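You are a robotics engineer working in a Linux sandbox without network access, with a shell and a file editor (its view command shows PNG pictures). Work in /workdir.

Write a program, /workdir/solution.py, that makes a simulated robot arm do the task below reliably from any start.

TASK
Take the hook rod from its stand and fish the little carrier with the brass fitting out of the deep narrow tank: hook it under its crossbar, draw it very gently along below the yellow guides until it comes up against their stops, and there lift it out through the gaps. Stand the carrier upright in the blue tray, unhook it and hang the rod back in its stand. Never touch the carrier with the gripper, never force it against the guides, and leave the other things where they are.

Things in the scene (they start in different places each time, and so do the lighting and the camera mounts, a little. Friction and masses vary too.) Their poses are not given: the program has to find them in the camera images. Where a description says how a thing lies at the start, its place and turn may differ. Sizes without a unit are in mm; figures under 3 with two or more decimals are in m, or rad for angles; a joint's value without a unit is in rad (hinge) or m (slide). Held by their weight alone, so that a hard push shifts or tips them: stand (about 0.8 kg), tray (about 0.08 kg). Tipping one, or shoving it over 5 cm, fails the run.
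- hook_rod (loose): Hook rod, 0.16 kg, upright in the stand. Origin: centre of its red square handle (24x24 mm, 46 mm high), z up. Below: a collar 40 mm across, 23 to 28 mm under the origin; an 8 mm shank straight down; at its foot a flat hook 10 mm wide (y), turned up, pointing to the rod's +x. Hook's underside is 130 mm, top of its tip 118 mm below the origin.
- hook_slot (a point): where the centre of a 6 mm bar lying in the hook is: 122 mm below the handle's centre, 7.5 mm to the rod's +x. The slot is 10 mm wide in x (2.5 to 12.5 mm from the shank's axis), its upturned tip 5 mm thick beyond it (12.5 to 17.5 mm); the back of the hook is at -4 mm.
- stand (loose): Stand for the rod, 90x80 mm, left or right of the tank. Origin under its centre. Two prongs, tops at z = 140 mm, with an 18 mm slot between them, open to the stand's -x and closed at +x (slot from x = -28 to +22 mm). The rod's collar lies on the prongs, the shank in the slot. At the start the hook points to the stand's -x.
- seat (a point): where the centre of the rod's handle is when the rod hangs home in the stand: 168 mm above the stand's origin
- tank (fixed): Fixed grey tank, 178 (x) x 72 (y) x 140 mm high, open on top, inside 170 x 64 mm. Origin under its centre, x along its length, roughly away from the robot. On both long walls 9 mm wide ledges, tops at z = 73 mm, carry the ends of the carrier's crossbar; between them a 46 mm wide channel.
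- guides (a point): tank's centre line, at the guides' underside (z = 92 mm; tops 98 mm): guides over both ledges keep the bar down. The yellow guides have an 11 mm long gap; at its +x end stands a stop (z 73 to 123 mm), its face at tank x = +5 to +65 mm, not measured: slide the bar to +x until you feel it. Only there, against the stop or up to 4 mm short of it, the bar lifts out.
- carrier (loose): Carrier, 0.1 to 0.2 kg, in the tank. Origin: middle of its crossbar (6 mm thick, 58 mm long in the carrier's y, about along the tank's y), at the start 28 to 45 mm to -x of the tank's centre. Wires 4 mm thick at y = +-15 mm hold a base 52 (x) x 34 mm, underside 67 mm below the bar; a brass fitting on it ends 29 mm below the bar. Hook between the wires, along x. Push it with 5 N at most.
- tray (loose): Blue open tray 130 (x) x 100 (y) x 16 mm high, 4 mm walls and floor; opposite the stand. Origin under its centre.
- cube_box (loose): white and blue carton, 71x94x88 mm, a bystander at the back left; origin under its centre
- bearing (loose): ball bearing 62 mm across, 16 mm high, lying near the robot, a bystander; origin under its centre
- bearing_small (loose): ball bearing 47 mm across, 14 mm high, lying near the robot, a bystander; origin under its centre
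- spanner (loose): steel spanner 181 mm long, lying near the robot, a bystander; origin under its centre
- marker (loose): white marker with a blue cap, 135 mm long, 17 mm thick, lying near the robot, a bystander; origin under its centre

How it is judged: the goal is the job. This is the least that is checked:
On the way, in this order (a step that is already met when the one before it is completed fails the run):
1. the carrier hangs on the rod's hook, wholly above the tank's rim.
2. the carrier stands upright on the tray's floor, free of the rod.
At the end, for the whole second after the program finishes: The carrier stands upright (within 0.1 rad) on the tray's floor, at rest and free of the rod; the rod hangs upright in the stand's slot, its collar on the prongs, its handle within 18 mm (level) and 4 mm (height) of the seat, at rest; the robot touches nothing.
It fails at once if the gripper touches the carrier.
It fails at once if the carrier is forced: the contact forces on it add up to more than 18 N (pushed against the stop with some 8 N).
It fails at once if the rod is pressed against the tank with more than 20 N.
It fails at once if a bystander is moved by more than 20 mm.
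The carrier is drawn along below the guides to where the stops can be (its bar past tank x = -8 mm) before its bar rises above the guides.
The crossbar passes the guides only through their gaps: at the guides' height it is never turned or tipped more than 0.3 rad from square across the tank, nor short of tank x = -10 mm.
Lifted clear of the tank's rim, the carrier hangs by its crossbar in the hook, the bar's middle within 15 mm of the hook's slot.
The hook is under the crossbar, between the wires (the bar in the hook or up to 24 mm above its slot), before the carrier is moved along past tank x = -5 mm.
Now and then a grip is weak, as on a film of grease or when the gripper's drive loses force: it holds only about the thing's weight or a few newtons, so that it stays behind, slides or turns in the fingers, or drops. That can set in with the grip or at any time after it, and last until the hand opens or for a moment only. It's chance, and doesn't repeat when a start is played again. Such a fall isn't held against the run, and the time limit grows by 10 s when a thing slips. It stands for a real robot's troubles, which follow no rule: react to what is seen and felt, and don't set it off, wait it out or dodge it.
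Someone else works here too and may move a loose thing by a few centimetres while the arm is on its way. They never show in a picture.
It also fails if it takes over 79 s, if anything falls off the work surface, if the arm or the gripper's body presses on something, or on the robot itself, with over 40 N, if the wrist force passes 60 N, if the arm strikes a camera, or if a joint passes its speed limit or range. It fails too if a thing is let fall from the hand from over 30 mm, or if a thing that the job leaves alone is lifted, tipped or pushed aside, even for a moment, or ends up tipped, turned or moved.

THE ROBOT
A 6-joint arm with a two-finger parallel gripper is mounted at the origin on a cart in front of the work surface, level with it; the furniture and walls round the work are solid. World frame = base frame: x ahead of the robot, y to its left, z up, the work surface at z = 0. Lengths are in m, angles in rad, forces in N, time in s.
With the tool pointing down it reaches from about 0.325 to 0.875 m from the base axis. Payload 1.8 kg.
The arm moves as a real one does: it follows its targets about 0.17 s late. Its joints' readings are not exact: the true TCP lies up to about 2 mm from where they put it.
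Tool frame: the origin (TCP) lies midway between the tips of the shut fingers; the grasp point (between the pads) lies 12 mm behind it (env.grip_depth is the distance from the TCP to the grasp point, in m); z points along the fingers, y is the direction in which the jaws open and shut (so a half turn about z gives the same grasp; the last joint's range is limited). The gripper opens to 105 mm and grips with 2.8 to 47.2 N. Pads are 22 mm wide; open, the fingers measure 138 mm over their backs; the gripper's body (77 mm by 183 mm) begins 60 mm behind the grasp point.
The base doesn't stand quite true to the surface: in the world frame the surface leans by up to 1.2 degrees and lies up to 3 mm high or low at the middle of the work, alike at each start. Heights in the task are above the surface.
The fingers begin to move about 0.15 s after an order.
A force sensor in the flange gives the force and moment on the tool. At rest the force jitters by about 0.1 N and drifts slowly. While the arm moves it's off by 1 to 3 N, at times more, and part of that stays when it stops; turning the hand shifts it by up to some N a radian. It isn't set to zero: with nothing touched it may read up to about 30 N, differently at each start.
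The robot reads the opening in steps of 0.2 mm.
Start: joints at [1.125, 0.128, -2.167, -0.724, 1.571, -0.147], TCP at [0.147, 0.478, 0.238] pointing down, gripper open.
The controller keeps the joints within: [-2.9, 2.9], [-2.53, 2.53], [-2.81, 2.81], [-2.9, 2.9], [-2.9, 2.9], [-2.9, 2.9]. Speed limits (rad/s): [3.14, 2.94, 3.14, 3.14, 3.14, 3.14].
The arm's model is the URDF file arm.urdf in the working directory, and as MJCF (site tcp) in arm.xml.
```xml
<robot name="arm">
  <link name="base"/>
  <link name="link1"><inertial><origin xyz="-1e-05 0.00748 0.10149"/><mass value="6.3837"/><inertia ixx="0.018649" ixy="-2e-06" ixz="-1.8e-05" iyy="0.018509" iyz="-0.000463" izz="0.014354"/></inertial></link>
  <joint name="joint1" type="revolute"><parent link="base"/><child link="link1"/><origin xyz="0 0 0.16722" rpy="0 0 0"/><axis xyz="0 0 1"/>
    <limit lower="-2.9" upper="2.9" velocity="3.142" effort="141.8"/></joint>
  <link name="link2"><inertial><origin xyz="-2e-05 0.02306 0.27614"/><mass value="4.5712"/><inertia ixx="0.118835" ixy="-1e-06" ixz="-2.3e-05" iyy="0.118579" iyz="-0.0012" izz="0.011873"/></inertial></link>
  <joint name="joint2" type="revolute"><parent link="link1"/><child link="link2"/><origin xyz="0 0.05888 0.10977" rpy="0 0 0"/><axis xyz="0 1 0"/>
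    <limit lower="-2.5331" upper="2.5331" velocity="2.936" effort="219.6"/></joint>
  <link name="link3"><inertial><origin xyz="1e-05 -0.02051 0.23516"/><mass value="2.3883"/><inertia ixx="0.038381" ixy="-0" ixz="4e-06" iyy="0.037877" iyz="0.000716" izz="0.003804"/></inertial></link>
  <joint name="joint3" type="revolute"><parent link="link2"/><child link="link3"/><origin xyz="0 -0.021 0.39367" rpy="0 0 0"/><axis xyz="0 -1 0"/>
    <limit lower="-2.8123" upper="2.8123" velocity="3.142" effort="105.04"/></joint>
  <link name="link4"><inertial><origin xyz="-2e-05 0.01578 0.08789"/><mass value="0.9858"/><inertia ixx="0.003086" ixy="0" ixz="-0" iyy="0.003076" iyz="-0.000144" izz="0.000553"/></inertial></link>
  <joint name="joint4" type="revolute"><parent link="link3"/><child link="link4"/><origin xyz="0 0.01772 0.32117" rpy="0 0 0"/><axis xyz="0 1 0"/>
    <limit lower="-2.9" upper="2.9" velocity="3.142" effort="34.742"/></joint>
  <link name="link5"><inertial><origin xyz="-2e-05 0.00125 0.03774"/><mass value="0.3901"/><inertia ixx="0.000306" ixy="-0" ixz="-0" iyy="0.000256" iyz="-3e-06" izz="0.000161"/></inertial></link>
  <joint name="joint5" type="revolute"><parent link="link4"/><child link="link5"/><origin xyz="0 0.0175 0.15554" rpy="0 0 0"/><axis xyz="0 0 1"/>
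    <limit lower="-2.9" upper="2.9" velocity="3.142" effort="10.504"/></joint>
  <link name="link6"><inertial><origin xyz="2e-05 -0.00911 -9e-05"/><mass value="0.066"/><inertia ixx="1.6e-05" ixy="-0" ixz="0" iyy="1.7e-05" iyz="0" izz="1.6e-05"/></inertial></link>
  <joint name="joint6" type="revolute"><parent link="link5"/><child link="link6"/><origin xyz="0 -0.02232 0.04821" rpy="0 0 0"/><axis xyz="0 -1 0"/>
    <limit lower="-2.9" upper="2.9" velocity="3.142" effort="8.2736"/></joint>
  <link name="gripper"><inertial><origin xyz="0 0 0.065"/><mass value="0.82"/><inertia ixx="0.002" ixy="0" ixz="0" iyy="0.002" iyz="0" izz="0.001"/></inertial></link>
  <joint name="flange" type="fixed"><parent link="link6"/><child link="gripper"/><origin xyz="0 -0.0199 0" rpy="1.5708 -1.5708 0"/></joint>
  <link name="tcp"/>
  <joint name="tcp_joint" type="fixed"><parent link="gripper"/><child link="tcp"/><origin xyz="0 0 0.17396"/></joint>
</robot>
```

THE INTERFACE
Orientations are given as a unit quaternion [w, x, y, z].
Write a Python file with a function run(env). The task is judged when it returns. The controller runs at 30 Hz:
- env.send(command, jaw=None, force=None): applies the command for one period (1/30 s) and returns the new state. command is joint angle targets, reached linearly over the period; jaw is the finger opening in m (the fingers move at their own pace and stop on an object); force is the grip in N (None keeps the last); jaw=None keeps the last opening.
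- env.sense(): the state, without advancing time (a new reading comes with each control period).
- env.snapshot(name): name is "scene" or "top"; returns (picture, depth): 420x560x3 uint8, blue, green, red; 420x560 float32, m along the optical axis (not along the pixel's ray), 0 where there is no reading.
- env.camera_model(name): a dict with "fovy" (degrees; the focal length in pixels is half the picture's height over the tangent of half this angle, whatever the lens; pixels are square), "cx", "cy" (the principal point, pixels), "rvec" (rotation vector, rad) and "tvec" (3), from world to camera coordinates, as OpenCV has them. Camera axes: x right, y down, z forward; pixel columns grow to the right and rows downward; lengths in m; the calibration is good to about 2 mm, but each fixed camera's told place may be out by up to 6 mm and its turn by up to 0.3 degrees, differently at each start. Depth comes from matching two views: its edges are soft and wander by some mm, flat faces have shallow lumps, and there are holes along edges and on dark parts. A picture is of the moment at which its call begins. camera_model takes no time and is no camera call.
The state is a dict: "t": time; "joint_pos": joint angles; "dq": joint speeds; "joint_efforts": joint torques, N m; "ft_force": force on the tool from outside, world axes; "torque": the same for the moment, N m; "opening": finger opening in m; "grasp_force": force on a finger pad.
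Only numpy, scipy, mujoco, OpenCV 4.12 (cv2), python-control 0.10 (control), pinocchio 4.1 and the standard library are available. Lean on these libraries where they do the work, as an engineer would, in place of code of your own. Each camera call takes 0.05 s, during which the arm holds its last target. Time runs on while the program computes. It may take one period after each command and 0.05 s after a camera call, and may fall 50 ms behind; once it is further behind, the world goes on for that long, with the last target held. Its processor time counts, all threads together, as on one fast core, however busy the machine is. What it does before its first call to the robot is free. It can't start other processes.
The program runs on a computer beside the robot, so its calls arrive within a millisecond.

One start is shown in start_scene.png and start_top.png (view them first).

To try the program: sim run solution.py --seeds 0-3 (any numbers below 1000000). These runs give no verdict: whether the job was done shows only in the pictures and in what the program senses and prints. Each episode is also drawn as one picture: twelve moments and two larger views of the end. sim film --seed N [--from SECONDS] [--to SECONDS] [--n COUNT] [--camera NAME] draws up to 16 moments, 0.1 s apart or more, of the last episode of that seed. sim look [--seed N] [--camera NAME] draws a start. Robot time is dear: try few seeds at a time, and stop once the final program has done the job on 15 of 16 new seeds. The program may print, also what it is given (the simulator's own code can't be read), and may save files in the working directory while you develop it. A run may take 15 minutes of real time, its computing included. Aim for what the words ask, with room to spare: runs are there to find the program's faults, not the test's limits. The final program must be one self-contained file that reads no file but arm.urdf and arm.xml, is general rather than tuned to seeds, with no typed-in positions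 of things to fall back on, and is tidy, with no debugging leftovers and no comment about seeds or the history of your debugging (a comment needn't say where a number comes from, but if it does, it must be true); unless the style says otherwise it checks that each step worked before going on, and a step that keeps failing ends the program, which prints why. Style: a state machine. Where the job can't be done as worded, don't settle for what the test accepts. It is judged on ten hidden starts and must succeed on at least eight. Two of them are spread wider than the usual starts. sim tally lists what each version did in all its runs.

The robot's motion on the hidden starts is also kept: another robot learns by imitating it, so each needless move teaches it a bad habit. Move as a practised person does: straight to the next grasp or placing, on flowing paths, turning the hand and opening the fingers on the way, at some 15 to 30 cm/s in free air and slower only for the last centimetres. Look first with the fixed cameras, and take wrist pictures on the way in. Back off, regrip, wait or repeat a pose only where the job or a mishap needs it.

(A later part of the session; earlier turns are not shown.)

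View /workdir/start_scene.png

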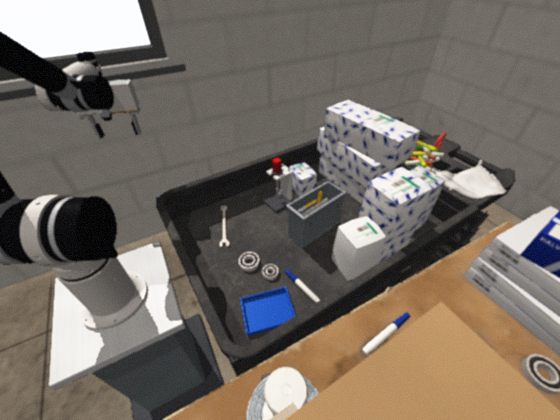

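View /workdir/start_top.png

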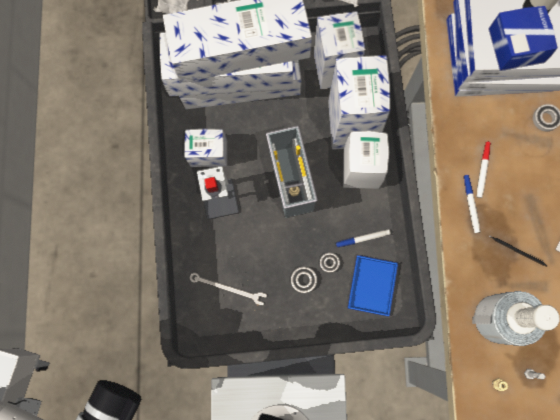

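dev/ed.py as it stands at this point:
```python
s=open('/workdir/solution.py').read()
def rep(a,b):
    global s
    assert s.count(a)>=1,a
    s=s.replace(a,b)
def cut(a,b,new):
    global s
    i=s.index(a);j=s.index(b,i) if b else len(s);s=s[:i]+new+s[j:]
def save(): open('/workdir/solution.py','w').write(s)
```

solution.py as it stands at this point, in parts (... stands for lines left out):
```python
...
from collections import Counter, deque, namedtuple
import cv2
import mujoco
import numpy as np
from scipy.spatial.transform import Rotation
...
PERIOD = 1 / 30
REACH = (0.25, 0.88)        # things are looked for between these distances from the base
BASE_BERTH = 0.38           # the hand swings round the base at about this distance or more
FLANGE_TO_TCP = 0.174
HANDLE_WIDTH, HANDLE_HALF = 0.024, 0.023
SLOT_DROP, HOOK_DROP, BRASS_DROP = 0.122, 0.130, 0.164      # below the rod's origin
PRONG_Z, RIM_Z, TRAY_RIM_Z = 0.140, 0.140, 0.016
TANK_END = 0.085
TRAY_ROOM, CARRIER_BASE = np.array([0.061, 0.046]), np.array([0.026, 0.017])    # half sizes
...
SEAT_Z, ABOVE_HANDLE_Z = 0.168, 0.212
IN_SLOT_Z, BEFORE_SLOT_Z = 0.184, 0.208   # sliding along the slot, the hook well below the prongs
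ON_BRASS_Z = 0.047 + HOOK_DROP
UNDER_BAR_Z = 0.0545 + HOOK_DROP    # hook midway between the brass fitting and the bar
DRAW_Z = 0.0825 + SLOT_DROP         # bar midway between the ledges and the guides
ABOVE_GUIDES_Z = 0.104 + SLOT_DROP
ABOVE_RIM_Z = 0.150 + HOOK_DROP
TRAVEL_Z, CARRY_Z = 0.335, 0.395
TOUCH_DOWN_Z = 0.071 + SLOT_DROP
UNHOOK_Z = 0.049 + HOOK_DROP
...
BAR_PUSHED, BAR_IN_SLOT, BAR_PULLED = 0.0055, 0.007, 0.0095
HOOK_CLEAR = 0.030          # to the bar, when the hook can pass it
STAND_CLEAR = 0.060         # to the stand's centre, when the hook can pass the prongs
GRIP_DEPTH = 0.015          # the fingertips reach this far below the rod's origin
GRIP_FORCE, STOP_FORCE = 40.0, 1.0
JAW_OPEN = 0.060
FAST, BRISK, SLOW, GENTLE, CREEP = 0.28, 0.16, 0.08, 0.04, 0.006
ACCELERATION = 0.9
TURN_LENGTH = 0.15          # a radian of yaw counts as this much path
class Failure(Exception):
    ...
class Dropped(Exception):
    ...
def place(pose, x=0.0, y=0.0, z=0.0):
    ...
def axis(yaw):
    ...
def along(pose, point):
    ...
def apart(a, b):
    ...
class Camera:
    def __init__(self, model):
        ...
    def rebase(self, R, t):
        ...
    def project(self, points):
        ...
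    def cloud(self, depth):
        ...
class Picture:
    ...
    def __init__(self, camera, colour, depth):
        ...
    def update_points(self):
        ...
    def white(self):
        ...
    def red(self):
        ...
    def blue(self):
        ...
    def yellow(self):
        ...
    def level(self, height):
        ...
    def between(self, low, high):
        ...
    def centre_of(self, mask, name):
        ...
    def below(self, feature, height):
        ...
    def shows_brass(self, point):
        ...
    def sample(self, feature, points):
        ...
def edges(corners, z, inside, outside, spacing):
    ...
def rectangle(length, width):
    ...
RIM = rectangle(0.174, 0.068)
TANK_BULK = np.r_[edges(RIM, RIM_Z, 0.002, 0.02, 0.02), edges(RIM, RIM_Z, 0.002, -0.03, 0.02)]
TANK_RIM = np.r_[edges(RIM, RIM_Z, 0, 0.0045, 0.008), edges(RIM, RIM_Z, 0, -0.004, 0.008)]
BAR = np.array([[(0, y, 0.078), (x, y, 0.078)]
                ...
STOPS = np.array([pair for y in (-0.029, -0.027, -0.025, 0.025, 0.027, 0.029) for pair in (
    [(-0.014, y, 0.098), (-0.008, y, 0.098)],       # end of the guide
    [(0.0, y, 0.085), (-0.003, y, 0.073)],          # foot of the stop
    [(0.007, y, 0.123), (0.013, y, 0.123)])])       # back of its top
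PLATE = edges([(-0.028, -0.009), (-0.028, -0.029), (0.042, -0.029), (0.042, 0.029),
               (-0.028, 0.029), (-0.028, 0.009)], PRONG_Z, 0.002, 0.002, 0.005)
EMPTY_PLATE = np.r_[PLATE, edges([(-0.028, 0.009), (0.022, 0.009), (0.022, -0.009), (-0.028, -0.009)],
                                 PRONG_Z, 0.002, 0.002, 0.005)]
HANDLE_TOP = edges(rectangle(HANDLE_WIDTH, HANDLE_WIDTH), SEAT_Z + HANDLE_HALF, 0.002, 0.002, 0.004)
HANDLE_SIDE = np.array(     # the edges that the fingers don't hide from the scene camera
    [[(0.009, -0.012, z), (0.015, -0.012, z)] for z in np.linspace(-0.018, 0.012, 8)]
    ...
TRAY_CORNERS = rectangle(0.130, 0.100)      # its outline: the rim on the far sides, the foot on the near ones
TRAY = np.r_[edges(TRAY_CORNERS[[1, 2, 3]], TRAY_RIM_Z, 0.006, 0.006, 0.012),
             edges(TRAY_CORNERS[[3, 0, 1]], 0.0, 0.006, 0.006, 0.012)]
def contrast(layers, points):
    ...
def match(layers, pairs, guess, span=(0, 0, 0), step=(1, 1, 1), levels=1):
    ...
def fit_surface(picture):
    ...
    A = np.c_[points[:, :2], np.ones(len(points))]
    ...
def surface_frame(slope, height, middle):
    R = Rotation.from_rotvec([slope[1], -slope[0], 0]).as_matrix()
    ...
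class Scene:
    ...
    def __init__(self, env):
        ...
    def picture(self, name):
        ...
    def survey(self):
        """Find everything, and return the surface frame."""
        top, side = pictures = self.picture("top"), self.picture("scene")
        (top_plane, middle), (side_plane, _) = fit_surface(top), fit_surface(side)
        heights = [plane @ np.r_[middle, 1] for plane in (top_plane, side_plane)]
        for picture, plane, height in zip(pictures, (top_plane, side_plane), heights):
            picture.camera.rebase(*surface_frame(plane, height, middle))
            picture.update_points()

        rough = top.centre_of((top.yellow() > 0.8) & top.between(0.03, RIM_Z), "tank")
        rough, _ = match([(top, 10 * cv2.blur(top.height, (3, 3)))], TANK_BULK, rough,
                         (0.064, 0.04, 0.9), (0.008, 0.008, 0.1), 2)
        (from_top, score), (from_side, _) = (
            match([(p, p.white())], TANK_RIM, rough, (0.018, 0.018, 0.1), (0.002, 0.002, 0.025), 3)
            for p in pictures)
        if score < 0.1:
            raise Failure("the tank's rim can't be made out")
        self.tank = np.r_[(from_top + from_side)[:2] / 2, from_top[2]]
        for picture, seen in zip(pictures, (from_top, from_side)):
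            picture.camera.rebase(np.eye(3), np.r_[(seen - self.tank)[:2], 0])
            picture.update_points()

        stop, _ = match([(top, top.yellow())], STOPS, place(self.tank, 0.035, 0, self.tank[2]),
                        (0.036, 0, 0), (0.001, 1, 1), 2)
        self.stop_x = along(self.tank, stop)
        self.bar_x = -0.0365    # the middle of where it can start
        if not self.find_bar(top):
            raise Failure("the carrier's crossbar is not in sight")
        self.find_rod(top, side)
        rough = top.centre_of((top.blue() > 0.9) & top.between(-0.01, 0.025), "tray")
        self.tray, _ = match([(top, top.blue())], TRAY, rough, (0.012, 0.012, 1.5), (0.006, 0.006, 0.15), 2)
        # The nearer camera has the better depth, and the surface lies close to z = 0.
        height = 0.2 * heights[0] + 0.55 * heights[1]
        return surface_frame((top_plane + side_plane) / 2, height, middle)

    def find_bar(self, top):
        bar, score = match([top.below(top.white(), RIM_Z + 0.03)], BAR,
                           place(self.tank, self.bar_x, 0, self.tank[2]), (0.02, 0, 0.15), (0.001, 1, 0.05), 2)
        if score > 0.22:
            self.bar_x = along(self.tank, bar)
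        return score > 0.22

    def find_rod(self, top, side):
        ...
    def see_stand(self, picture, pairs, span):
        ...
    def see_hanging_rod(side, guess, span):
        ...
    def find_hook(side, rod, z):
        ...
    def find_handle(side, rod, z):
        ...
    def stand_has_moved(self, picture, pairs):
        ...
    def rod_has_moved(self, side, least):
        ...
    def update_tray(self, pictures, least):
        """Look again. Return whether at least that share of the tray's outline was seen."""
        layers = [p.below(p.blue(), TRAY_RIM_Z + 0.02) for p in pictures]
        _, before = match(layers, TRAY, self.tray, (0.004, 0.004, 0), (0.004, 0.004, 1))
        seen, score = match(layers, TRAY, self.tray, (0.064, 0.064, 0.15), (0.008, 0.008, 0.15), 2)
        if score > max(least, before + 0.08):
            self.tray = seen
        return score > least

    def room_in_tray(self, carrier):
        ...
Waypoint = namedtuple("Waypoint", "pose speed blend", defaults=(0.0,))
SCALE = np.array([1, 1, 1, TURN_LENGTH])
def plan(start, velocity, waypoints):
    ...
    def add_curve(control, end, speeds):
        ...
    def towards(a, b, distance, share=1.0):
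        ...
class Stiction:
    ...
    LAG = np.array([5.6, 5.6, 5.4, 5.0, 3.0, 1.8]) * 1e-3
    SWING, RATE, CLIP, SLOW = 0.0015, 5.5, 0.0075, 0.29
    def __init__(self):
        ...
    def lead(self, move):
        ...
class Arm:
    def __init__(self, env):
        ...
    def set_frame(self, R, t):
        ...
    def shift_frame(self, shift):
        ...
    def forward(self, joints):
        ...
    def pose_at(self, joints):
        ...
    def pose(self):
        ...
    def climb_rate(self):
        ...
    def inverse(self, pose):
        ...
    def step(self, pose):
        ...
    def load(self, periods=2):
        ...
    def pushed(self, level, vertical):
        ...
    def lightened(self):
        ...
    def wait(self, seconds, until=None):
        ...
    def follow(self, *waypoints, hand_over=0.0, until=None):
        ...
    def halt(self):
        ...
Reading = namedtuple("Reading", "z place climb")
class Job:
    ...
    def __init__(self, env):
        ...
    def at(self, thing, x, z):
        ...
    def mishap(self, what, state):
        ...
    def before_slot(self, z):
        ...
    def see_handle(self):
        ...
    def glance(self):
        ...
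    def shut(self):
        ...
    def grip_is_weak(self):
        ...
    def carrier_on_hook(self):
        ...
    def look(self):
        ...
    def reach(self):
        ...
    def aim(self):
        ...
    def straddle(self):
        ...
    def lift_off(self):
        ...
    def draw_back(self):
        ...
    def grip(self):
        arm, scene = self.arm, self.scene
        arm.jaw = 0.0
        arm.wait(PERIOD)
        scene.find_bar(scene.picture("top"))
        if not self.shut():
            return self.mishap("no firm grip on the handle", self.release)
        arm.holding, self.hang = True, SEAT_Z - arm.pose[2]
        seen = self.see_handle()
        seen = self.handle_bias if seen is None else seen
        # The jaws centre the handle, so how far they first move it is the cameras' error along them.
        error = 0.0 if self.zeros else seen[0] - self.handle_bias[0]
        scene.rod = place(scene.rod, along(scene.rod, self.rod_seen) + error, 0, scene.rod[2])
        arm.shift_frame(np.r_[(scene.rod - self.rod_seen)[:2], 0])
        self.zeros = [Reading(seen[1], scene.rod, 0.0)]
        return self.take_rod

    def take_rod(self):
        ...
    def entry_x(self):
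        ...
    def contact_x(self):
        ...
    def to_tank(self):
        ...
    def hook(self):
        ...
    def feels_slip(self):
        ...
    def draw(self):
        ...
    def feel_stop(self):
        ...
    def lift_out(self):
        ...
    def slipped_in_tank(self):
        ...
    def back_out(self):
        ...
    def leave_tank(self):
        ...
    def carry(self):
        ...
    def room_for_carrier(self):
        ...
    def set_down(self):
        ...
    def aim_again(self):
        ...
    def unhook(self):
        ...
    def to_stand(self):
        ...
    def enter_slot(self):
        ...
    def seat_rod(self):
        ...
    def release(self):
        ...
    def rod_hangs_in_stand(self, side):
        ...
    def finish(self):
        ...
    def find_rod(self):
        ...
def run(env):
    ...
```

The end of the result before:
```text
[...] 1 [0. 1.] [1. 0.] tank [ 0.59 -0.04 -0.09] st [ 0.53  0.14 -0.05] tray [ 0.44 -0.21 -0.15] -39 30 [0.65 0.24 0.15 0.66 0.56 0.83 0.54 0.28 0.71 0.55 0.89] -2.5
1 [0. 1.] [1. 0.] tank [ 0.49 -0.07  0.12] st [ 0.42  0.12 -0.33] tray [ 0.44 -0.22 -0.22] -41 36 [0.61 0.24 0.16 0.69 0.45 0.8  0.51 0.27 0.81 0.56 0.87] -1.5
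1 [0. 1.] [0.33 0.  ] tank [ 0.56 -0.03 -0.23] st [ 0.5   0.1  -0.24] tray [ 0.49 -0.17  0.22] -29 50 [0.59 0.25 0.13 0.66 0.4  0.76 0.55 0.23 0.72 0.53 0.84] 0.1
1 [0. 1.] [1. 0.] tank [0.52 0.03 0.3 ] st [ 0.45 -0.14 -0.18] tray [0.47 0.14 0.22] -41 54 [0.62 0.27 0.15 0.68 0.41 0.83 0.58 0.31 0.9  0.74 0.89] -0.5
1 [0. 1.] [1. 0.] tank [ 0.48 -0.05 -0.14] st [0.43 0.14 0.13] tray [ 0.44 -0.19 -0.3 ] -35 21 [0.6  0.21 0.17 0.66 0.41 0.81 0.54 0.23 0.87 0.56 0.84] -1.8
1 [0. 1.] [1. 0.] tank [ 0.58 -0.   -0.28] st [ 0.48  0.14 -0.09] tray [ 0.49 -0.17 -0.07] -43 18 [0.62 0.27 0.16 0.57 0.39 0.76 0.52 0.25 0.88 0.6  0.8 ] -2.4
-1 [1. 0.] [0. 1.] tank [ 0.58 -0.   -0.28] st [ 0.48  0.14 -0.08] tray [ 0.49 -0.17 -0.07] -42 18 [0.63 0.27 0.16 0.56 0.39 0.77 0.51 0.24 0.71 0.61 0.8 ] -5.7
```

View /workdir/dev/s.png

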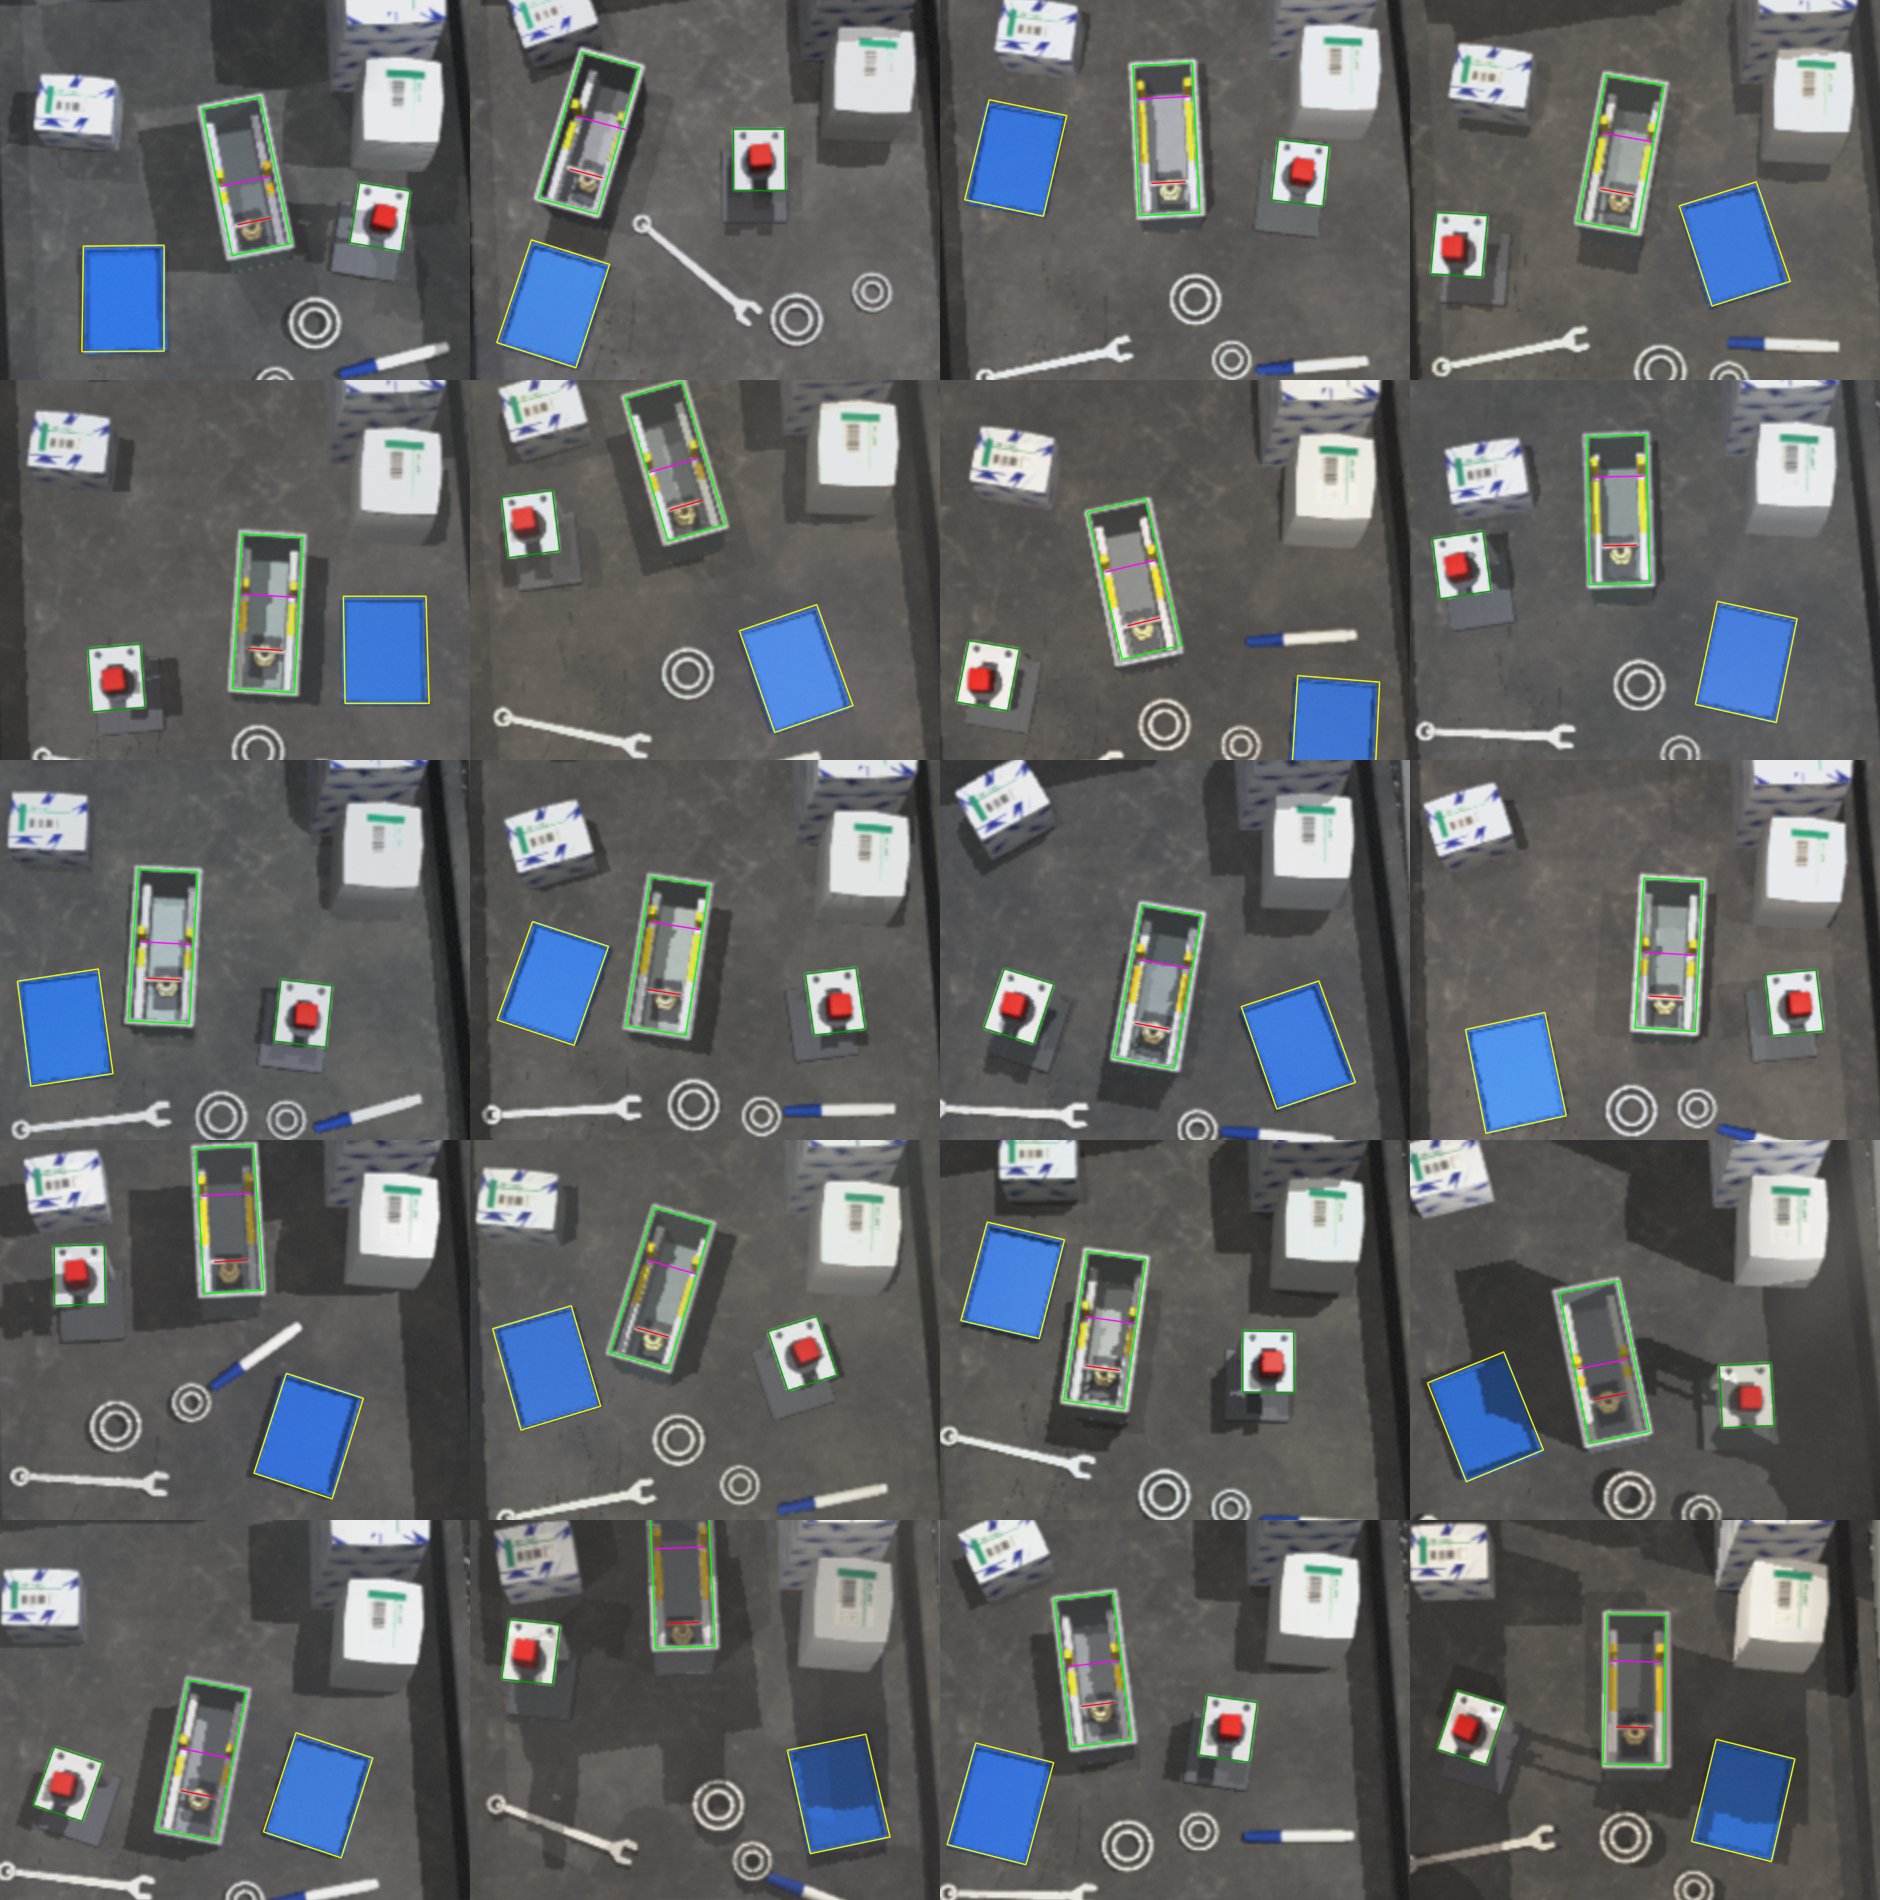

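```bash
cd /workdir/dev; python - <<'E'
from ed import *
rep("if not self.find_bar(top):","if not self.find_bar(top, 0.12):")
rep("def find_bar(self, top):","def find_bar(self, top, least):")
rep("if score > 0.22:","if score > least:");rep("return score > 0.22","return score > least")
rep('scene.find_bar(scene.picture("top"))','scene.find_bar(scene.picture("top"), 0.3)')
save()
E
cd ..; awk 'length>120{print FILENAME": "FNR}' solution.py; python -m pyflakes solution.py; sed -n '195,350p;510,900p' solution.py
```

```text
solution.py: 894
             edges(TRAY_CORNERS[[3, 0, 1]], 0.0, 0.006, 0.006, 0.012)]


def contrast(layers, points):
    """How well each row of probe pairs fits the (picture, feature) layers."""
    values = [picture.sample(feature, points) for picture, feature in layers]
    return sum(np.nan_to_num(np.tanh(v[:, 0::2] - v[:, 1::2])).mean(1) for v in values)


def match(layers, pairs, guess, span=(0, 0, 0), step=(1, 1, 1), levels=1):
    """The best pose within a span (x, y, yaw) of the guess, coarse to fine, and its score."""
    pose, span, step = np.array(guess, float), np.array(span, float), np.array(step, float)
    probes = pairs.reshape(-1, 3).T.astype(np.float32)
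    for _ in range(levels):
        grid = [np.arange(-n, n + 1) * d for n, d in zip(np.round(span / step), step)]
        dx, dy, turn = (a.ravel() for a in np.meshgrid(*grid))
        poses = place(pose, dx, dy, pose[2] + turn)
        score = contrast(layers, place(poses.T[..., None].astype(np.float32), *probes))
        pose, span, step = poses[score.argmax()], np.minimum(span, 1.5 * step), step / 2
    return pose, float(score.max())


def fit_surface(picture):
    """The work surface as z = a x + b y + c, and the middle of what is seen of it."""
    points = picture.points[picture.between(-0.035, 0.035)][::5].astype(float)
    A = np.c_[points[:, :2], np.ones(len(points))]
    keep = np.ones(len(points), bool)
    for band in (0.015, 0.008, 0.005, 0.004, 0.004):
        plane = np.linalg.lstsq(A[keep], points[keep, 2], rcond=None)[0]
        keep = np.abs(points[:, 2] - A @ plane) < band
    return plane, points[keep, :2].mean(0)


def surface_frame(slope, height, middle):
    R = Rotation.from_rotvec([slope[1], -slope[0], 0]).as_matrix()
    return R, np.r_[middle, height] - R @ np.r_[middle, 0]


class Scene:
    """Where the things are. The cameras' errors are larger than the clearances, so both are tied to
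    the surface and the tank, and the things are measured relative to each other."""

    def __init__(self, env):
        self.env = env
        self.cameras = {name: Camera(env.camera_model(name)) for name in ("top", "scene")}

    def picture(self, name):
        return Picture(self.cameras[name], *self.env.snapshot(name))

    def survey(self):
        """Find everything, and return the surface frame."""
        top, side = pictures = self.picture("top"), self.picture("scene")
        (top_plane, middle), (side_plane, _) = fit_surface(top), fit_surface(side)
        heights = [plane @ np.r_[middle, 1] for plane in (top_plane, side_plane)]
        for picture, plane, height in zip(pictures, (top_plane, side_plane), heights):
            picture.camera.rebase(*surface_frame(plane, height, middle))
            picture.update_points()

        rough = top.centre_of((top.yellow() > 0.8) & top.between(0.03, RIM_Z), "tank")
        rough, _ = match([(top, 10 * cv2.blur(top.height, (3, 3)))], TANK_BULK, rough,
                         (0.064, 0.04, 0.9), (0.008, 0.008, 0.1), 2)
        (from_top, score), (from_side, _) = (
            match([(p, p.white())], TANK_RIM, rough, (0.018, 0.018, 0.1), (0.002, 0.002, 0.025), 3)
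            for p in pictures)
        if score < 0.1:
            raise Failure("the tank's rim can't be made out")
        self.tank = np.r_[(from_top + from_side)[:2] / 2, from_top[2]]
        for picture, seen in zip(pictures, (from_top, from_side)):
            picture.camera.rebase(np.eye(3), np.r_[(seen - self.tank)[:2], 0])
            picture.update_points()

        stop, _ = match([(top, top.yellow())], STOPS, place(self.tank, 0.035, 0, self.tank[2]),
                        (0.036, 0, 0), (0.001, 1, 1), 2)
        self.stop_x = along(self.tank, stop)
        self.bar_x = -0.0365    # the middle of where it can start
        if not self.find_bar(top, 0.12):
            raise Failure("the carrier's crossbar is not in sight")
        self.find_rod(top, side)
        rough = top.centre_of((top.blue() > 0.9) & top.between(-0.01, 0.025), "tray")
        self.tray, _ = match([(top, top.blue())], TRAY, rough, (0.012, 0.012, 1.5), (0.006, 0.006, 0.15), 2)
        # The nearer camera has the better depth, and the surface lies close to z = 0.
        height = 0.2 * heights[0] + 0.55 * heights[1]
        return surface_frame((top_plane + side_plane) / 2, height, middle)

    def find_bar(self, top, least):
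        bar, score = match([top.below(top.white(), RIM_Z + 0.03)], BAR,
                           place(self.tank, self.bar_x, 0, self.tank[2]), (0.02, 0, 0.15), (0.001, 1, 0.05), 2)
        if score > least:
            self.bar_x = along(self.tank, bar)
        return score > least

    def find_rod(self, top, side):
        """The rod hanging in the stand, the stand, and which way the hook points."""
        rough = top.centre_of((top.red() > 0.4) & top.between(0.16, 0.21), "rod's handle")
        handle, _ = match([(top, top.red())], HANDLE_TOP, rough,
                          (0.012, 0.012, 0.75), (0.002, 0.002, 0.15), 3)
        fits = [match([(top, top.white())], PLATE, handle + (0, 0, turn),
                      (0.01, 0.01, 0.2), (0.002, 0.002, 0.04), 3)
                for turn in (0, -np.copysign(np.pi / 2, handle[2]))]
        self.stand, score = max(fits, key=lambda fit: fit[1])
        if score < 0.25:
            raise Failure("the stand can't be made out")
        self.rod = np.r_[handle[:2], self.stand[2]]
        self.hook_side = self.find_hook(side, self.rod, SEAT_Z)
        # The scene camera follows the two from here on, so note how its view of them differs.
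        self.stand_bias = (self.see_stand(side, PLATE, 0.008)[0] - self.stand) * (1, 1, 0)
        self.rod_bias = self.see_hanging_rod(side, self.rod, 0.006)[0] - self.rod

    def see_stand(self, picture, pairs, span):
        return match([(picture, picture.white()), (picture, picture.level(PRONG_Z))], pairs, self.stand,
                     (span, span, 0.3), (0.004, 0.004, 0.15), 4)

    @staticmethod
    def see_hanging_rod(side, guess, span):
        return match([(side, side.red())], HANDLE_TOP, guess, (span, span, 0), (0.002, 0.002, 1), 3)

    @staticmethod
    def find_hook(side, rod, z):
        """+1 if the hook points along the pose's x, -1 if against it, None if that can't be seen.
        Beside the shank's foot the camera looks through to the background only where there is no hook."""
        x, drop = (a.ravel() for a in np.meshgrid([0.010, 0.012, 0.014], [0.123, 0.125, 0.127]))
        points = np.stack([place(rod, sign * x, 0, z - drop) for sign in (1, -1)])
        u, v = np.moveaxis(np.round(side.camera.project(points)).astype(int), -1, 0)
        beyond = side.depth[v, u] - (points @ side.camera.R[2] + side.camera.t[2])
        ahead, behind = (beyond > 0.018).mean(1)
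        return int(np.sign(behind - ahead)) if abs(behind - ahead) > 0.4 else None

    @staticmethod
    def find_handle(side, rod, z):
        """How far the handle is seen along the pose's x and above z, or None if it isn't there."""
        dx, dz = (a.reshape(-1, 1) for a in np.meshgrid(np.arange(-0.014, 0.0141, 0.0005),
                                                        np.arange(-0.044, 0.0121, 0.0005)))
        x, y, h = HANDLE_SIDE.reshape(-1, 3).T
        score = contrast([(side, side.red())], place(rod, x + dx, y, z + h + dz))
        best = score.argmax()
        return np.r_[dx[best], dz[best]] if score[best] > 0.18 else None

    def stand_has_moved(self, picture, pairs):
        """Look again, and if the stand has moved, let the rod's place in it move along."""
        seen, score = self.see_stand(picture, pairs, 0.052)
        sharp = picture.camera is self.cameras["top"]
        if not sharp:
            seen -= self.stand_bias
            if abs(seen[2] - self.stand[2]) < 0.12:
                seen[2] = self.stand[2]
        if score < 0.5 or apart(seen, self.stand) < (0.0025 if sharp else 0.008):
            return False
        turn = seen[2] - self.stand[2]
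        self.rod = place((*seen[:2], turn), *(self.rod - self.stand)[:2], seen[2])
        self.stand = seen
        return True

    def rod_has_moved(self, side, least):
        moved = self.stand_has_moved(side, PLATE)
        red = (side.red() > 0.35) & side.between(SEAT_Z + 0.012, SEAT_Z + 0.035)
        if red.sum() < 8:
    def pushed(self, level, vertical):
        """A test for a force on the hook beyond what acts on it now."""
        zero = self.load(8)
        return lambda: apart(self.load(), zero) > level or abs(self.load()[2] - zero[2]) > vertical

    def lightened(self):
        """Whether weight has just come off the hand."""
        return self.load(3)[2] - self.load(18)[2] > 1.0

    def wait(self, seconds, until=None):
        for _ in range(round(seconds / PERIOD)):
            self.step(self.target)
            if until and until():
                return True
        return False

    def follow(self, *waypoints, hand_over=0.0, until=None):
        """Move along the waypoints. With hand_over, return that far before the end, still moving, for
        the next path to flow on via self.goal. Return False, halted, as soon as until() is true."""
        self.goal = waypoints[-1].pose
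        times, poses, to_go = plan(self.target, self.velocity, waypoints)
        for t in np.arange(PERIOD, times[-1] + PERIOD, PERIOD):
            self.step(np.array([np.interp(t, times, column) for column in poses.T]))
            if until and until():
                self.halt()
                return False
            if np.interp(t, times, to_go) < hand_over:
                return True
        self.velocity = np.zeros(4)
        return True

    def halt(self):
        """Stop where the arm is, which lags behind its target."""
        self.goal = self.pose
        self.step(self.goal)
        self.velocity = np.zeros(4)


# ---------------------------------------------------------------- the job

Reading = namedtuple("Reading", "z place climb")


class Job:
    """The state machine: each state is a method that returns the next one."""

    def __init__(self, env):
        self.scene, self.arm = Scene(env), Arm(env)
        self.hang = GRIP_DEPTH      # the rod's origin above the TCP
        self.zeros = []             # readings of the held handle's height, with no slip
        self.next_feel = 0.0
        self.delivered = False
        self.mishaps = Counter()

    def at(self, thing, x, z):
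        """The hand's pose that holds the rod's origin at (x, 0, z) of a thing, turned like it."""
        return np.r_[place(thing, x, 0, z - self.hang), thing[2]]

    def mishap(self, what, state):
        """Go on in the given state, unless the same thing keeps going wrong."""
        self.mishaps[what] += 1
        if self.mishaps[what] > 3:
            raise Failure(f"{what}, again and again")
        print(f"{self.arm.state['t']:.1f} s: {what}")
        return state

    def before_slot(self, z):
        """The hand's pose in line with the stand's slot and clear of its prongs."""
        scene = self.scene
        return self.at(scene.rod, -STAND_CLEAR - along(scene.stand, scene.rod), z)

    def see_handle(self):
        """Take a scene picture; return how far the handle is seen from where it should be (x, z)."""
        hand = self.arm.pose
        self.view = self.scene.picture("scene")
        self.rod_seen, self.rod_z = hand[[0, 1, 3]], hand[2] + self.hang
        return self.scene.find_handle(self.view, self.rod_seen, self.rod_z)

    def glance(self):
        """Find the rod in the hand and allow for any slip. Return whether there was one. The reading's
        error changes with the place and the speed, so it is zeroed once in each place."""
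        climb = self.arm.climb_rate
        seen = self.see_handle()
        if seen is None:
            return False
        zero = min(self.zeros, key=lambda reading: apart(reading.place, self.rod_seen))
        slip, distance = seen[1] - zero.z, apart(zero.place, self.rod_seen)
        slipped = abs(slip) > 0.004 + 0.015 * distance + 0.012 * abs(climb - zero.climb)
        if slipped:
            self.hang, self.rod_z, self.has_slipped = self.hang + slip, self.rod_z + slip, True
        elif distance > 0.1:
            self.zeros.append(Reading(seen[1], self.rod_seen, climb))
        return slipped

    def shut(self):
        """Shut the fingers; return whether they hold the handle firmly."""
        arm = self.arm
        arm.jaw, self.has_slipped = 0.0, False
        return arm.wait(0.8, until=lambda: arm.state["grasp_force"] > GRIP_FORCE / 2
                        and abs(arm.state["opening"] - HANDLE_WIDTH) < 0.002)

    def grip_is_weak(self):
        return self.glance() or self.arm.state["grasp_force"] < GRIP_FORCE / 4

    def carrier_on_hook(self):
        return self.view.shows_brass(place(self.rod_seen, self.side * BAR_IN_SLOT, 0, self.rod_z - BRASS_DROP))

    # -- taking the rod

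    def look(self):
        self.arm.set_frame(*self.scene.survey())
        return self.reach

    def reach(self):
        arm, rod = self.arm, self.scene.rod
        arm.jaw, self.hang = JAW_OPEN, GRIP_DEPTH
        above = self.at(rod, 0, 0.275 if apart(arm.target, rod) > 0.08 else 0.232)
        way = [Waypoint(above, FAST, 0.06), Waypoint(self.at(rod, 0, ABOVE_HANDLE_Z), BRISK)]
        middle = (arm.target + above) / 2
        if np.hypot(*middle[:2]) < BASE_BERTH < apart(arm.target, rod):
            middle[:2] *= (BASE_BERTH + 0.03) / np.hypot(*middle[:2])
            way.insert(0, Waypoint(middle, FAST, 0.3))
        arm.follow(*way, hand_over=0.012)
        return self.aim

    def aim(self):
        scene = self.scene
        side = scene.picture("scene")
        if scene.rod_has_moved(side, 0.003 if self.zeros else 0.006):
            return self.mishap("the rod has moved", self.reach)
        self.handle_bias = scene.find_handle(side, scene.rod, SEAT_Z)
        if self.handle_bias is None:
            raise Failure("the rod's handle is not in sight")
        return self.straddle

    def straddle(self):
        arm, scene = self.arm, self.scene
        there = arm.follow(Waypoint(self.at(scene.rod, 0, SEAT_Z), SLOW), until=arm.pushed(2.5, 7))
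        if not there or scene.stand_has_moved(scene.picture("scene"), PLATE):
            return self.mishap("the rod is not between the fingers", self.draw_back)
        return self.grip

    def lift_off(self):
        """Raise the open fingers just clear of the handle."""
        arm = self.arm
        arm.jaw, self.hang = JAW_OPEN, GRIP_DEPTH
        arm.follow(Waypoint(self.at(arm.target[[0, 1, 3]], 0, ABOVE_HANDLE_Z + 0.015), BRISK))

    def draw_back(self):
        self.lift_off()
        return self.aim

    def grip(self):
        arm, scene = self.arm, self.scene
        arm.jaw = 0.0
        arm.wait(PERIOD)
        scene.find_bar(scene.picture("top"), 0.3)
        if not self.shut():
            return self.mishap("no firm grip on the handle", self.release)
        arm.holding, self.hang = True, SEAT_Z - arm.pose[2]
        seen = self.see_handle()
        seen = self.handle_bias if seen is None else seen
        # The jaws centre the handle, so how far they first move it is the cameras' error along them.
        error = 0.0 if self.zeros else seen[0] - self.handle_bias[0]
        scene.rod = place(scene.rod, along(scene.rod, self.rod_seen) + error, 0, scene.rod[2])
        arm.shift_frame(np.r_[(scene.rod - self.rod_seen)[:2], 0])
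        self.zeros = [Reading(seen[1], scene.rod, 0.0)]
        return self.take_rod

    def take_rod(self):
        arm = self.arm
        front, caught = self.before_slot(BEFORE_SLOT_Z), arm.pushed(2.5, 6)
        lifted = self.at(self.scene.rod, 0, IN_SLOT_Z + 0.004)
        free = arm.follow(Waypoint(lifted, SLOW, 0.012), Waypoint(front, SLOW),
                          hand_over=np.linalg.norm(front - lifted) - 0.012, until=caught)
        if not free or self.grip_is_weak():
            arm.halt()
            arm.wait(0.2)
            self.glance()
            return self.mishap("the rod stays behind", self.seat_rod)
        arm.follow(Waypoint(front, 0.11, 0.02), Waypoint(self.before_slot(TRAVEL_Z), FAST), hand_over=0.068)
        return self.to_tank

    # -- fishing

    def entry_x(self):
        """Where the shank goes up and down: with the hook clear of the bar and of the tank's end."""
        bar, clear = self.side * self.scene.bar_x, HOOK_CLEAR
        return self.side * max(bar - clear, (bar - 0.0205 - TANK_END + 0.004) / 2)

    def contact_x(self):
        """Where the shank should be when the bar meets the stops."""
        return self.scene.stop_x - 0.003 + (-BAR_PUSHED if self.side > 0 else BAR_PULLED)

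    def to_tank(self):
        arm, scene = self.arm, self.scene
        self.side = scene.hook_side or 1
        arm.follow(Waypoint(arm.goal, FAST, 0.07), Waypoint(self.at(scene.tank, self.entry_x(), TRAVEL_Z), FAST, 0.05),
                   Waypoint(self.at(scene.tank, self.entry_x(), ABOVE_RIM_Z - 0.01), BRISK), hand_over=0.012)
        if self.grip_is_weak():
            arm.halt()
            return self.mishap("the rod slips on the way", self.leave_tank)
        return self.hook

    def hook(self):
        arm, scene = self.arm, self.scene
        tank, entry = scene.tank, self.entry_x()
        under = min(scene.bar_x - self.side * BAR_IN_SLOT, self.contact_x() - 0.003)
        if not arm.follow(Waypoint(self.at(tank, entry, UNDER_BAR_Z + 0.04), BRISK),
                          Waypoint(self.at(tank, entry, UNDER_BAR_Z + 0.008), SLOW),
                          Waypoint(self.at(tank, entry, UNDER_BAR_Z), GENTLE, 0.004),
                          Waypoint(self.at(tank, under, UNDER_BAR_Z), GENTLE, 0.002),
                          Waypoint(self.at(tank, under, DRAW_Z), GENTLE), hand_over=0.014, until=arm.pushed(2, 5)):
            return self.mishap("the hook is blocked", self.back_out)
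        self.unloaded = arm.load(20)[2]
        return self.draw

    def feels_slip(self):
        """Glance at the rod when weight comes off the hand."""
        now = self.arm.state["t"]
        if now < self.next_feel or not self.arm.lightened():
            return False
        self.next_feel = now + 0.3
        return self.glance()

    def draw(self):
        arm, tank = self.arm, self.scene.tank
        start = along(tank, arm.goal)
        end = max(start, self.contact_x() - 0.007)
        blocked = arm.pushed(2, 6)
        free = (arm.follow(Waypoint(self.at(tank, start, DRAW_Z), GENTLE, 0.004),
                           Waypoint(self.at(tank, end, DRAW_Z), GENTLE),
                           hand_over=max(0.001, end - start - 0.01), until=blocked)
                and not self.glance()
                and arm.follow(Waypoint(arm.goal, GENTLE), hand_over=0.001,
                               until=lambda: blocked() or self.feels_slip()))
        if not free and (self.has_slipped or self.glance()):
            return self.mishap("the rod slips under the carrier's weight", self.slipped_in_tank)
        return self.feel_stop if free else self.mishap("the carrier sticks", self.back_out)

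    def feel_stop(self):
        arm, scene = self.arm, self.scene
        tank, zero = scene.tank, arm.load(15)
        top = scene.picture("top")
        scene.update_tray([top], 0.15)
        scene.stand_has_moved(top, EMPTY_PLATE)
        felt = not arm.follow(
            Waypoint(self.at(tank, self.contact_x() + 0.008, DRAW_Z), CREEP),
            until=lambda: (zero - arm.load()) @ axis(tank[2]) > STOP_FORCE or self.feels_slip())
        if self.has_slipped or self.glance():
            return self.mishap("the rod slips under the carrier's weight", self.slipped_in_tank)
        if not felt or self.unloaded - arm.load(35)[2] < 0.2:
            return self.mishap("the carrier did not come to the stops on the hook", self.back_out)
        return self.lift_out

    def lift_out(self):
        arm, tank = self.arm, self.scene.tank
        x = along(tank, arm.target) - 0.002     # the bar in the middle of the gaps
        arm.follow(Waypoint(self.at(tank, x, DRAW_Z + 0.006), 0.02), hand_over=0.0005)
        gap, out = Waypoint(self.at(tank, x, ABOVE_GUIDES_Z), 0.025), Waypoint(self.at(tank, x, CARRY_Z), BRISK)
        if not (arm.follow(gap, out, hand_over=CARRY_Z - ABOVE_GUIDES_Z, until=arm.pushed(2.5, 3.5))
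                and arm.follow(out, hand_over=0.05, until=arm.pushed(3.5, 6))):
            arm.follow(Waypoint(self.at(tank, x, DRAW_Z), GENTLE), Waypoint(self.at(tank, x - 0.003, DRAW_Z), GENTLE))
            arm.wait(0.5)
            return self.mishap("the carrier catches on the guides", self.feel_stop)
        self.glance()
        if not self.carrier_on_hook():
            return self.mishap("the carrier has stayed in the tank", self.to_stand)
        return self.carry

    def slipped_in_tank(self):
        """A grip that still holds the rod is renewed at the stand, one that doesn't on the spot."""
        arm = self.arm
        arm.halt()
        arm.wait(0.2)
        self.glance()
        if self.rod_z > ON_BRASS_Z + 0.008:
            return self.back_out
        # The rod stands on the brass fitting, kept upright by the barely opened fingers.
        arm.jaw, arm.holding, self.hang = HANDLE_WIDTH + 0.005, False, GRIP_DEPTH
        tank, rod_z = self.scene.tank, self.rod_z
        arm.follow(Waypoint(self.at(tank, along(tank, arm.target) - 0.003, ON_BRASS_Z), 1.5 * GENTLE),
                   until=arm.pushed(2, 5))
        if rod_z < ON_BRASS_Z - 0.012 or not self.shut():
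            raise Failure("the rod has sunk into the tank")
        arm.holding, self.hang = True, ON_BRASS_Z - arm.pose[2]
        return self.draw

    def back_out(self):
        """Leave the carrier on the ledges and get the hook out from under its bar."""
        arm, scene = self.arm, self.scene
        x = along(scene.tank, arm.target)
        if abs(x - self.entry_x()) > 0.004:
            scene.bar_x = min(max(scene.bar_x, x + self.side * BAR_IN_SLOT), scene.stop_x - 0.003)
            arm.follow(Waypoint(self.at(scene.tank, x, UNDER_BAR_Z), GENTLE, 0.003),
                       Waypoint(self.at(scene.tank, self.entry_x(), UNDER_BAR_Z), GENTLE), until=arm.pushed(3, 6))
        return self.leave_tank

    def leave_tank(self):
        arm, tank = self.arm, self.scene.tank
        if not arm.follow(Waypoint(self.at(tank, along(tank, arm.target), ABOVE_GUIDES_Z + 0.02), SLOW),
                          Waypoint(self.at(tank, along(tank, arm.target), TRAVEL_Z), BRISK),
                          hand_over=0.04, until=arm.pushed(4, 7)):
            raise Failure("the hook is caught in the tank")
        self.glance()
        return self.to_stand

    # -- setting down

    def carry(self):
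        arm, scene = self.arm, self.scene
        turn = (scene.tray[2] - arm.goal[3] + np.pi / 2) % np.pi - np.pi / 2
        self.spot = np.r_[scene.tray[:2], arm.goal[3] + np.clip(turn, -0.7, 0.7)]
        x = -self.side * BAR_IN_SLOT
        arm.follow(Waypoint(arm.goal, BRISK, 0.08), Waypoint(self.at(self.spot, x, CARRY_Z), FAST, 0.07),
                   Waypoint(self.at(self.spot, x, TOUCH_DOWN_Z + 0.02), FAST), hand_over=0.012)
        return self.set_down

    def room_for_carrier(self):
        self.glance()
        if not self.scene.update_tray([self.view], 0.4):
            self.scene.update_tray([self.view, self.scene.picture("top")], 0.15)
        return self.scene.room_in_tray(self.spot)

    def set_down(self):
        arm = self.arm
        x = -self.side * BAR_IN_SLOT
        if self.room_for_carrier() < 0.010:
            return self.mishap("the tray was moved", self.aim_again)
        landed = arm.follow(Waypoint(self.at(self.spot, x, TOUCH_DOWN_Z + 0.008), SLOW),
                            Waypoint(self.at(self.spot, x, UNHOOK_Z), GENTLE), hand_over=0.002, until=arm.pushed(3, 7))
        if self.room_for_carrier() < 0.003 or not landed:
            return self.mishap("the carrier does not stand free in the tray", self.aim_again)
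        return self.unhook

    def aim_again(self):
        arm = self.arm
        x, hover = -self.side * BAR_IN_SLOT, TOUCH_DOWN_Z + 0.035
        before, self.spot = self.spot, np.r_[self.scene.tray[:2], self.spot[2]]
        arm.follow(Waypoint(self.at(before, x, hover), SLOW, 0.01), Waypoint(self.at(self.spot, x, hover), SLOW, 0.01),
                   Waypoint(self.at(self.spot, x, TOUCH_DOWN_Z + 0.02), SLOW), hand_over=0.004)
        return self.set_down

    def unhook(self):
        arm = self.arm
        x = -self.side * (HOOK_CLEAR + 0.005)
        arm.follow(Waypoint(self.at(self.spot, -self.side * BAR_IN_SLOT, UNHOOK_Z), GENTLE, 0.003),
                   Waypoint(self.at(self.spot, x, UNHOOK_Z), SLOW, 0.006),
                   Waypoint(self.at(self.spot, x, TRAVEL_Z), FAST), hand_over=0.065)
        self.glance()
        if self.carrier_on_hook():
            return self.mishap("the carrier is still on the hook", self.aim_again)
        self.delivered = True
        return self.to_stand

    # -- hanging the rod back

    def to_stand(self):
        arm, scene = self.arm, self.scene
        scene.stand_has_moved(self.view, EMPTY_PLATE)
        arm.follow(Waypoint(np.r_[arm.goal[:2], TRAVEL_Z - self.hang, arm.goal[3]], FAST, 0.07),
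                   Waypoint(self.before_slot(TRAVEL_Z), FAST, 0.05),
                   Waypoint(self.before_slot(ABOVE_RIM_Z - 0.01), BRISK), hand_over=0.012)
        self.glance()
        if scene.stand_has_moved(self.view, EMPTY_PLATE):
            arm.halt()
            return self.mishap("the stand was moved", self.to_stand)
        return self.enter_slot

    def enter_slot(self):
        arm, scene = self.arm, self.scene
        front, over = self.before_slot(BEFORE_SLOT_Z), self.at(scene.rod, 0, IN_SLOT_Z)
        arm.follow(Waypoint(front, BRISK, 0.02), Waypoint(over, SLOW), hand_over=np.linalg.norm(over - front) - 0.003)
        self.glance()
        if scene.stand_has_moved(self.view, EMPTY_PLATE) or not arm.follow(
                Waypoint(self.at(scene.rod, 0, IN_SLOT_Z), SLOW), hand_over=0.012, until=arm.pushed(1.5, 7)):
            arm.follow(Waypoint(front, SLOW))
            self.glance()
            return self.mishap("the shank misses the slot", self.to_stand)
        return self.seat_rod

    def seat_rod(self):
        arm, seat = self.arm, self.scene.rod
        margin = 0.003 if self.has_slipped else 0.001
        arm.follow(Waypoint(self.at(seat, 0, np.clip(arm.target[2] + self.hang, SEAT_Z + margin, IN_SLOT_Z)), SLOW, 0.01),
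                   Waypoint(self.at(seat, 0, SEAT_Z + margin), GENTLE), until=arm.pushed(4, 7))
        return self.release

    def release(self):
        arm = self.arm
        arm.jaw, arm.holding = JAW_OPEN, False
```

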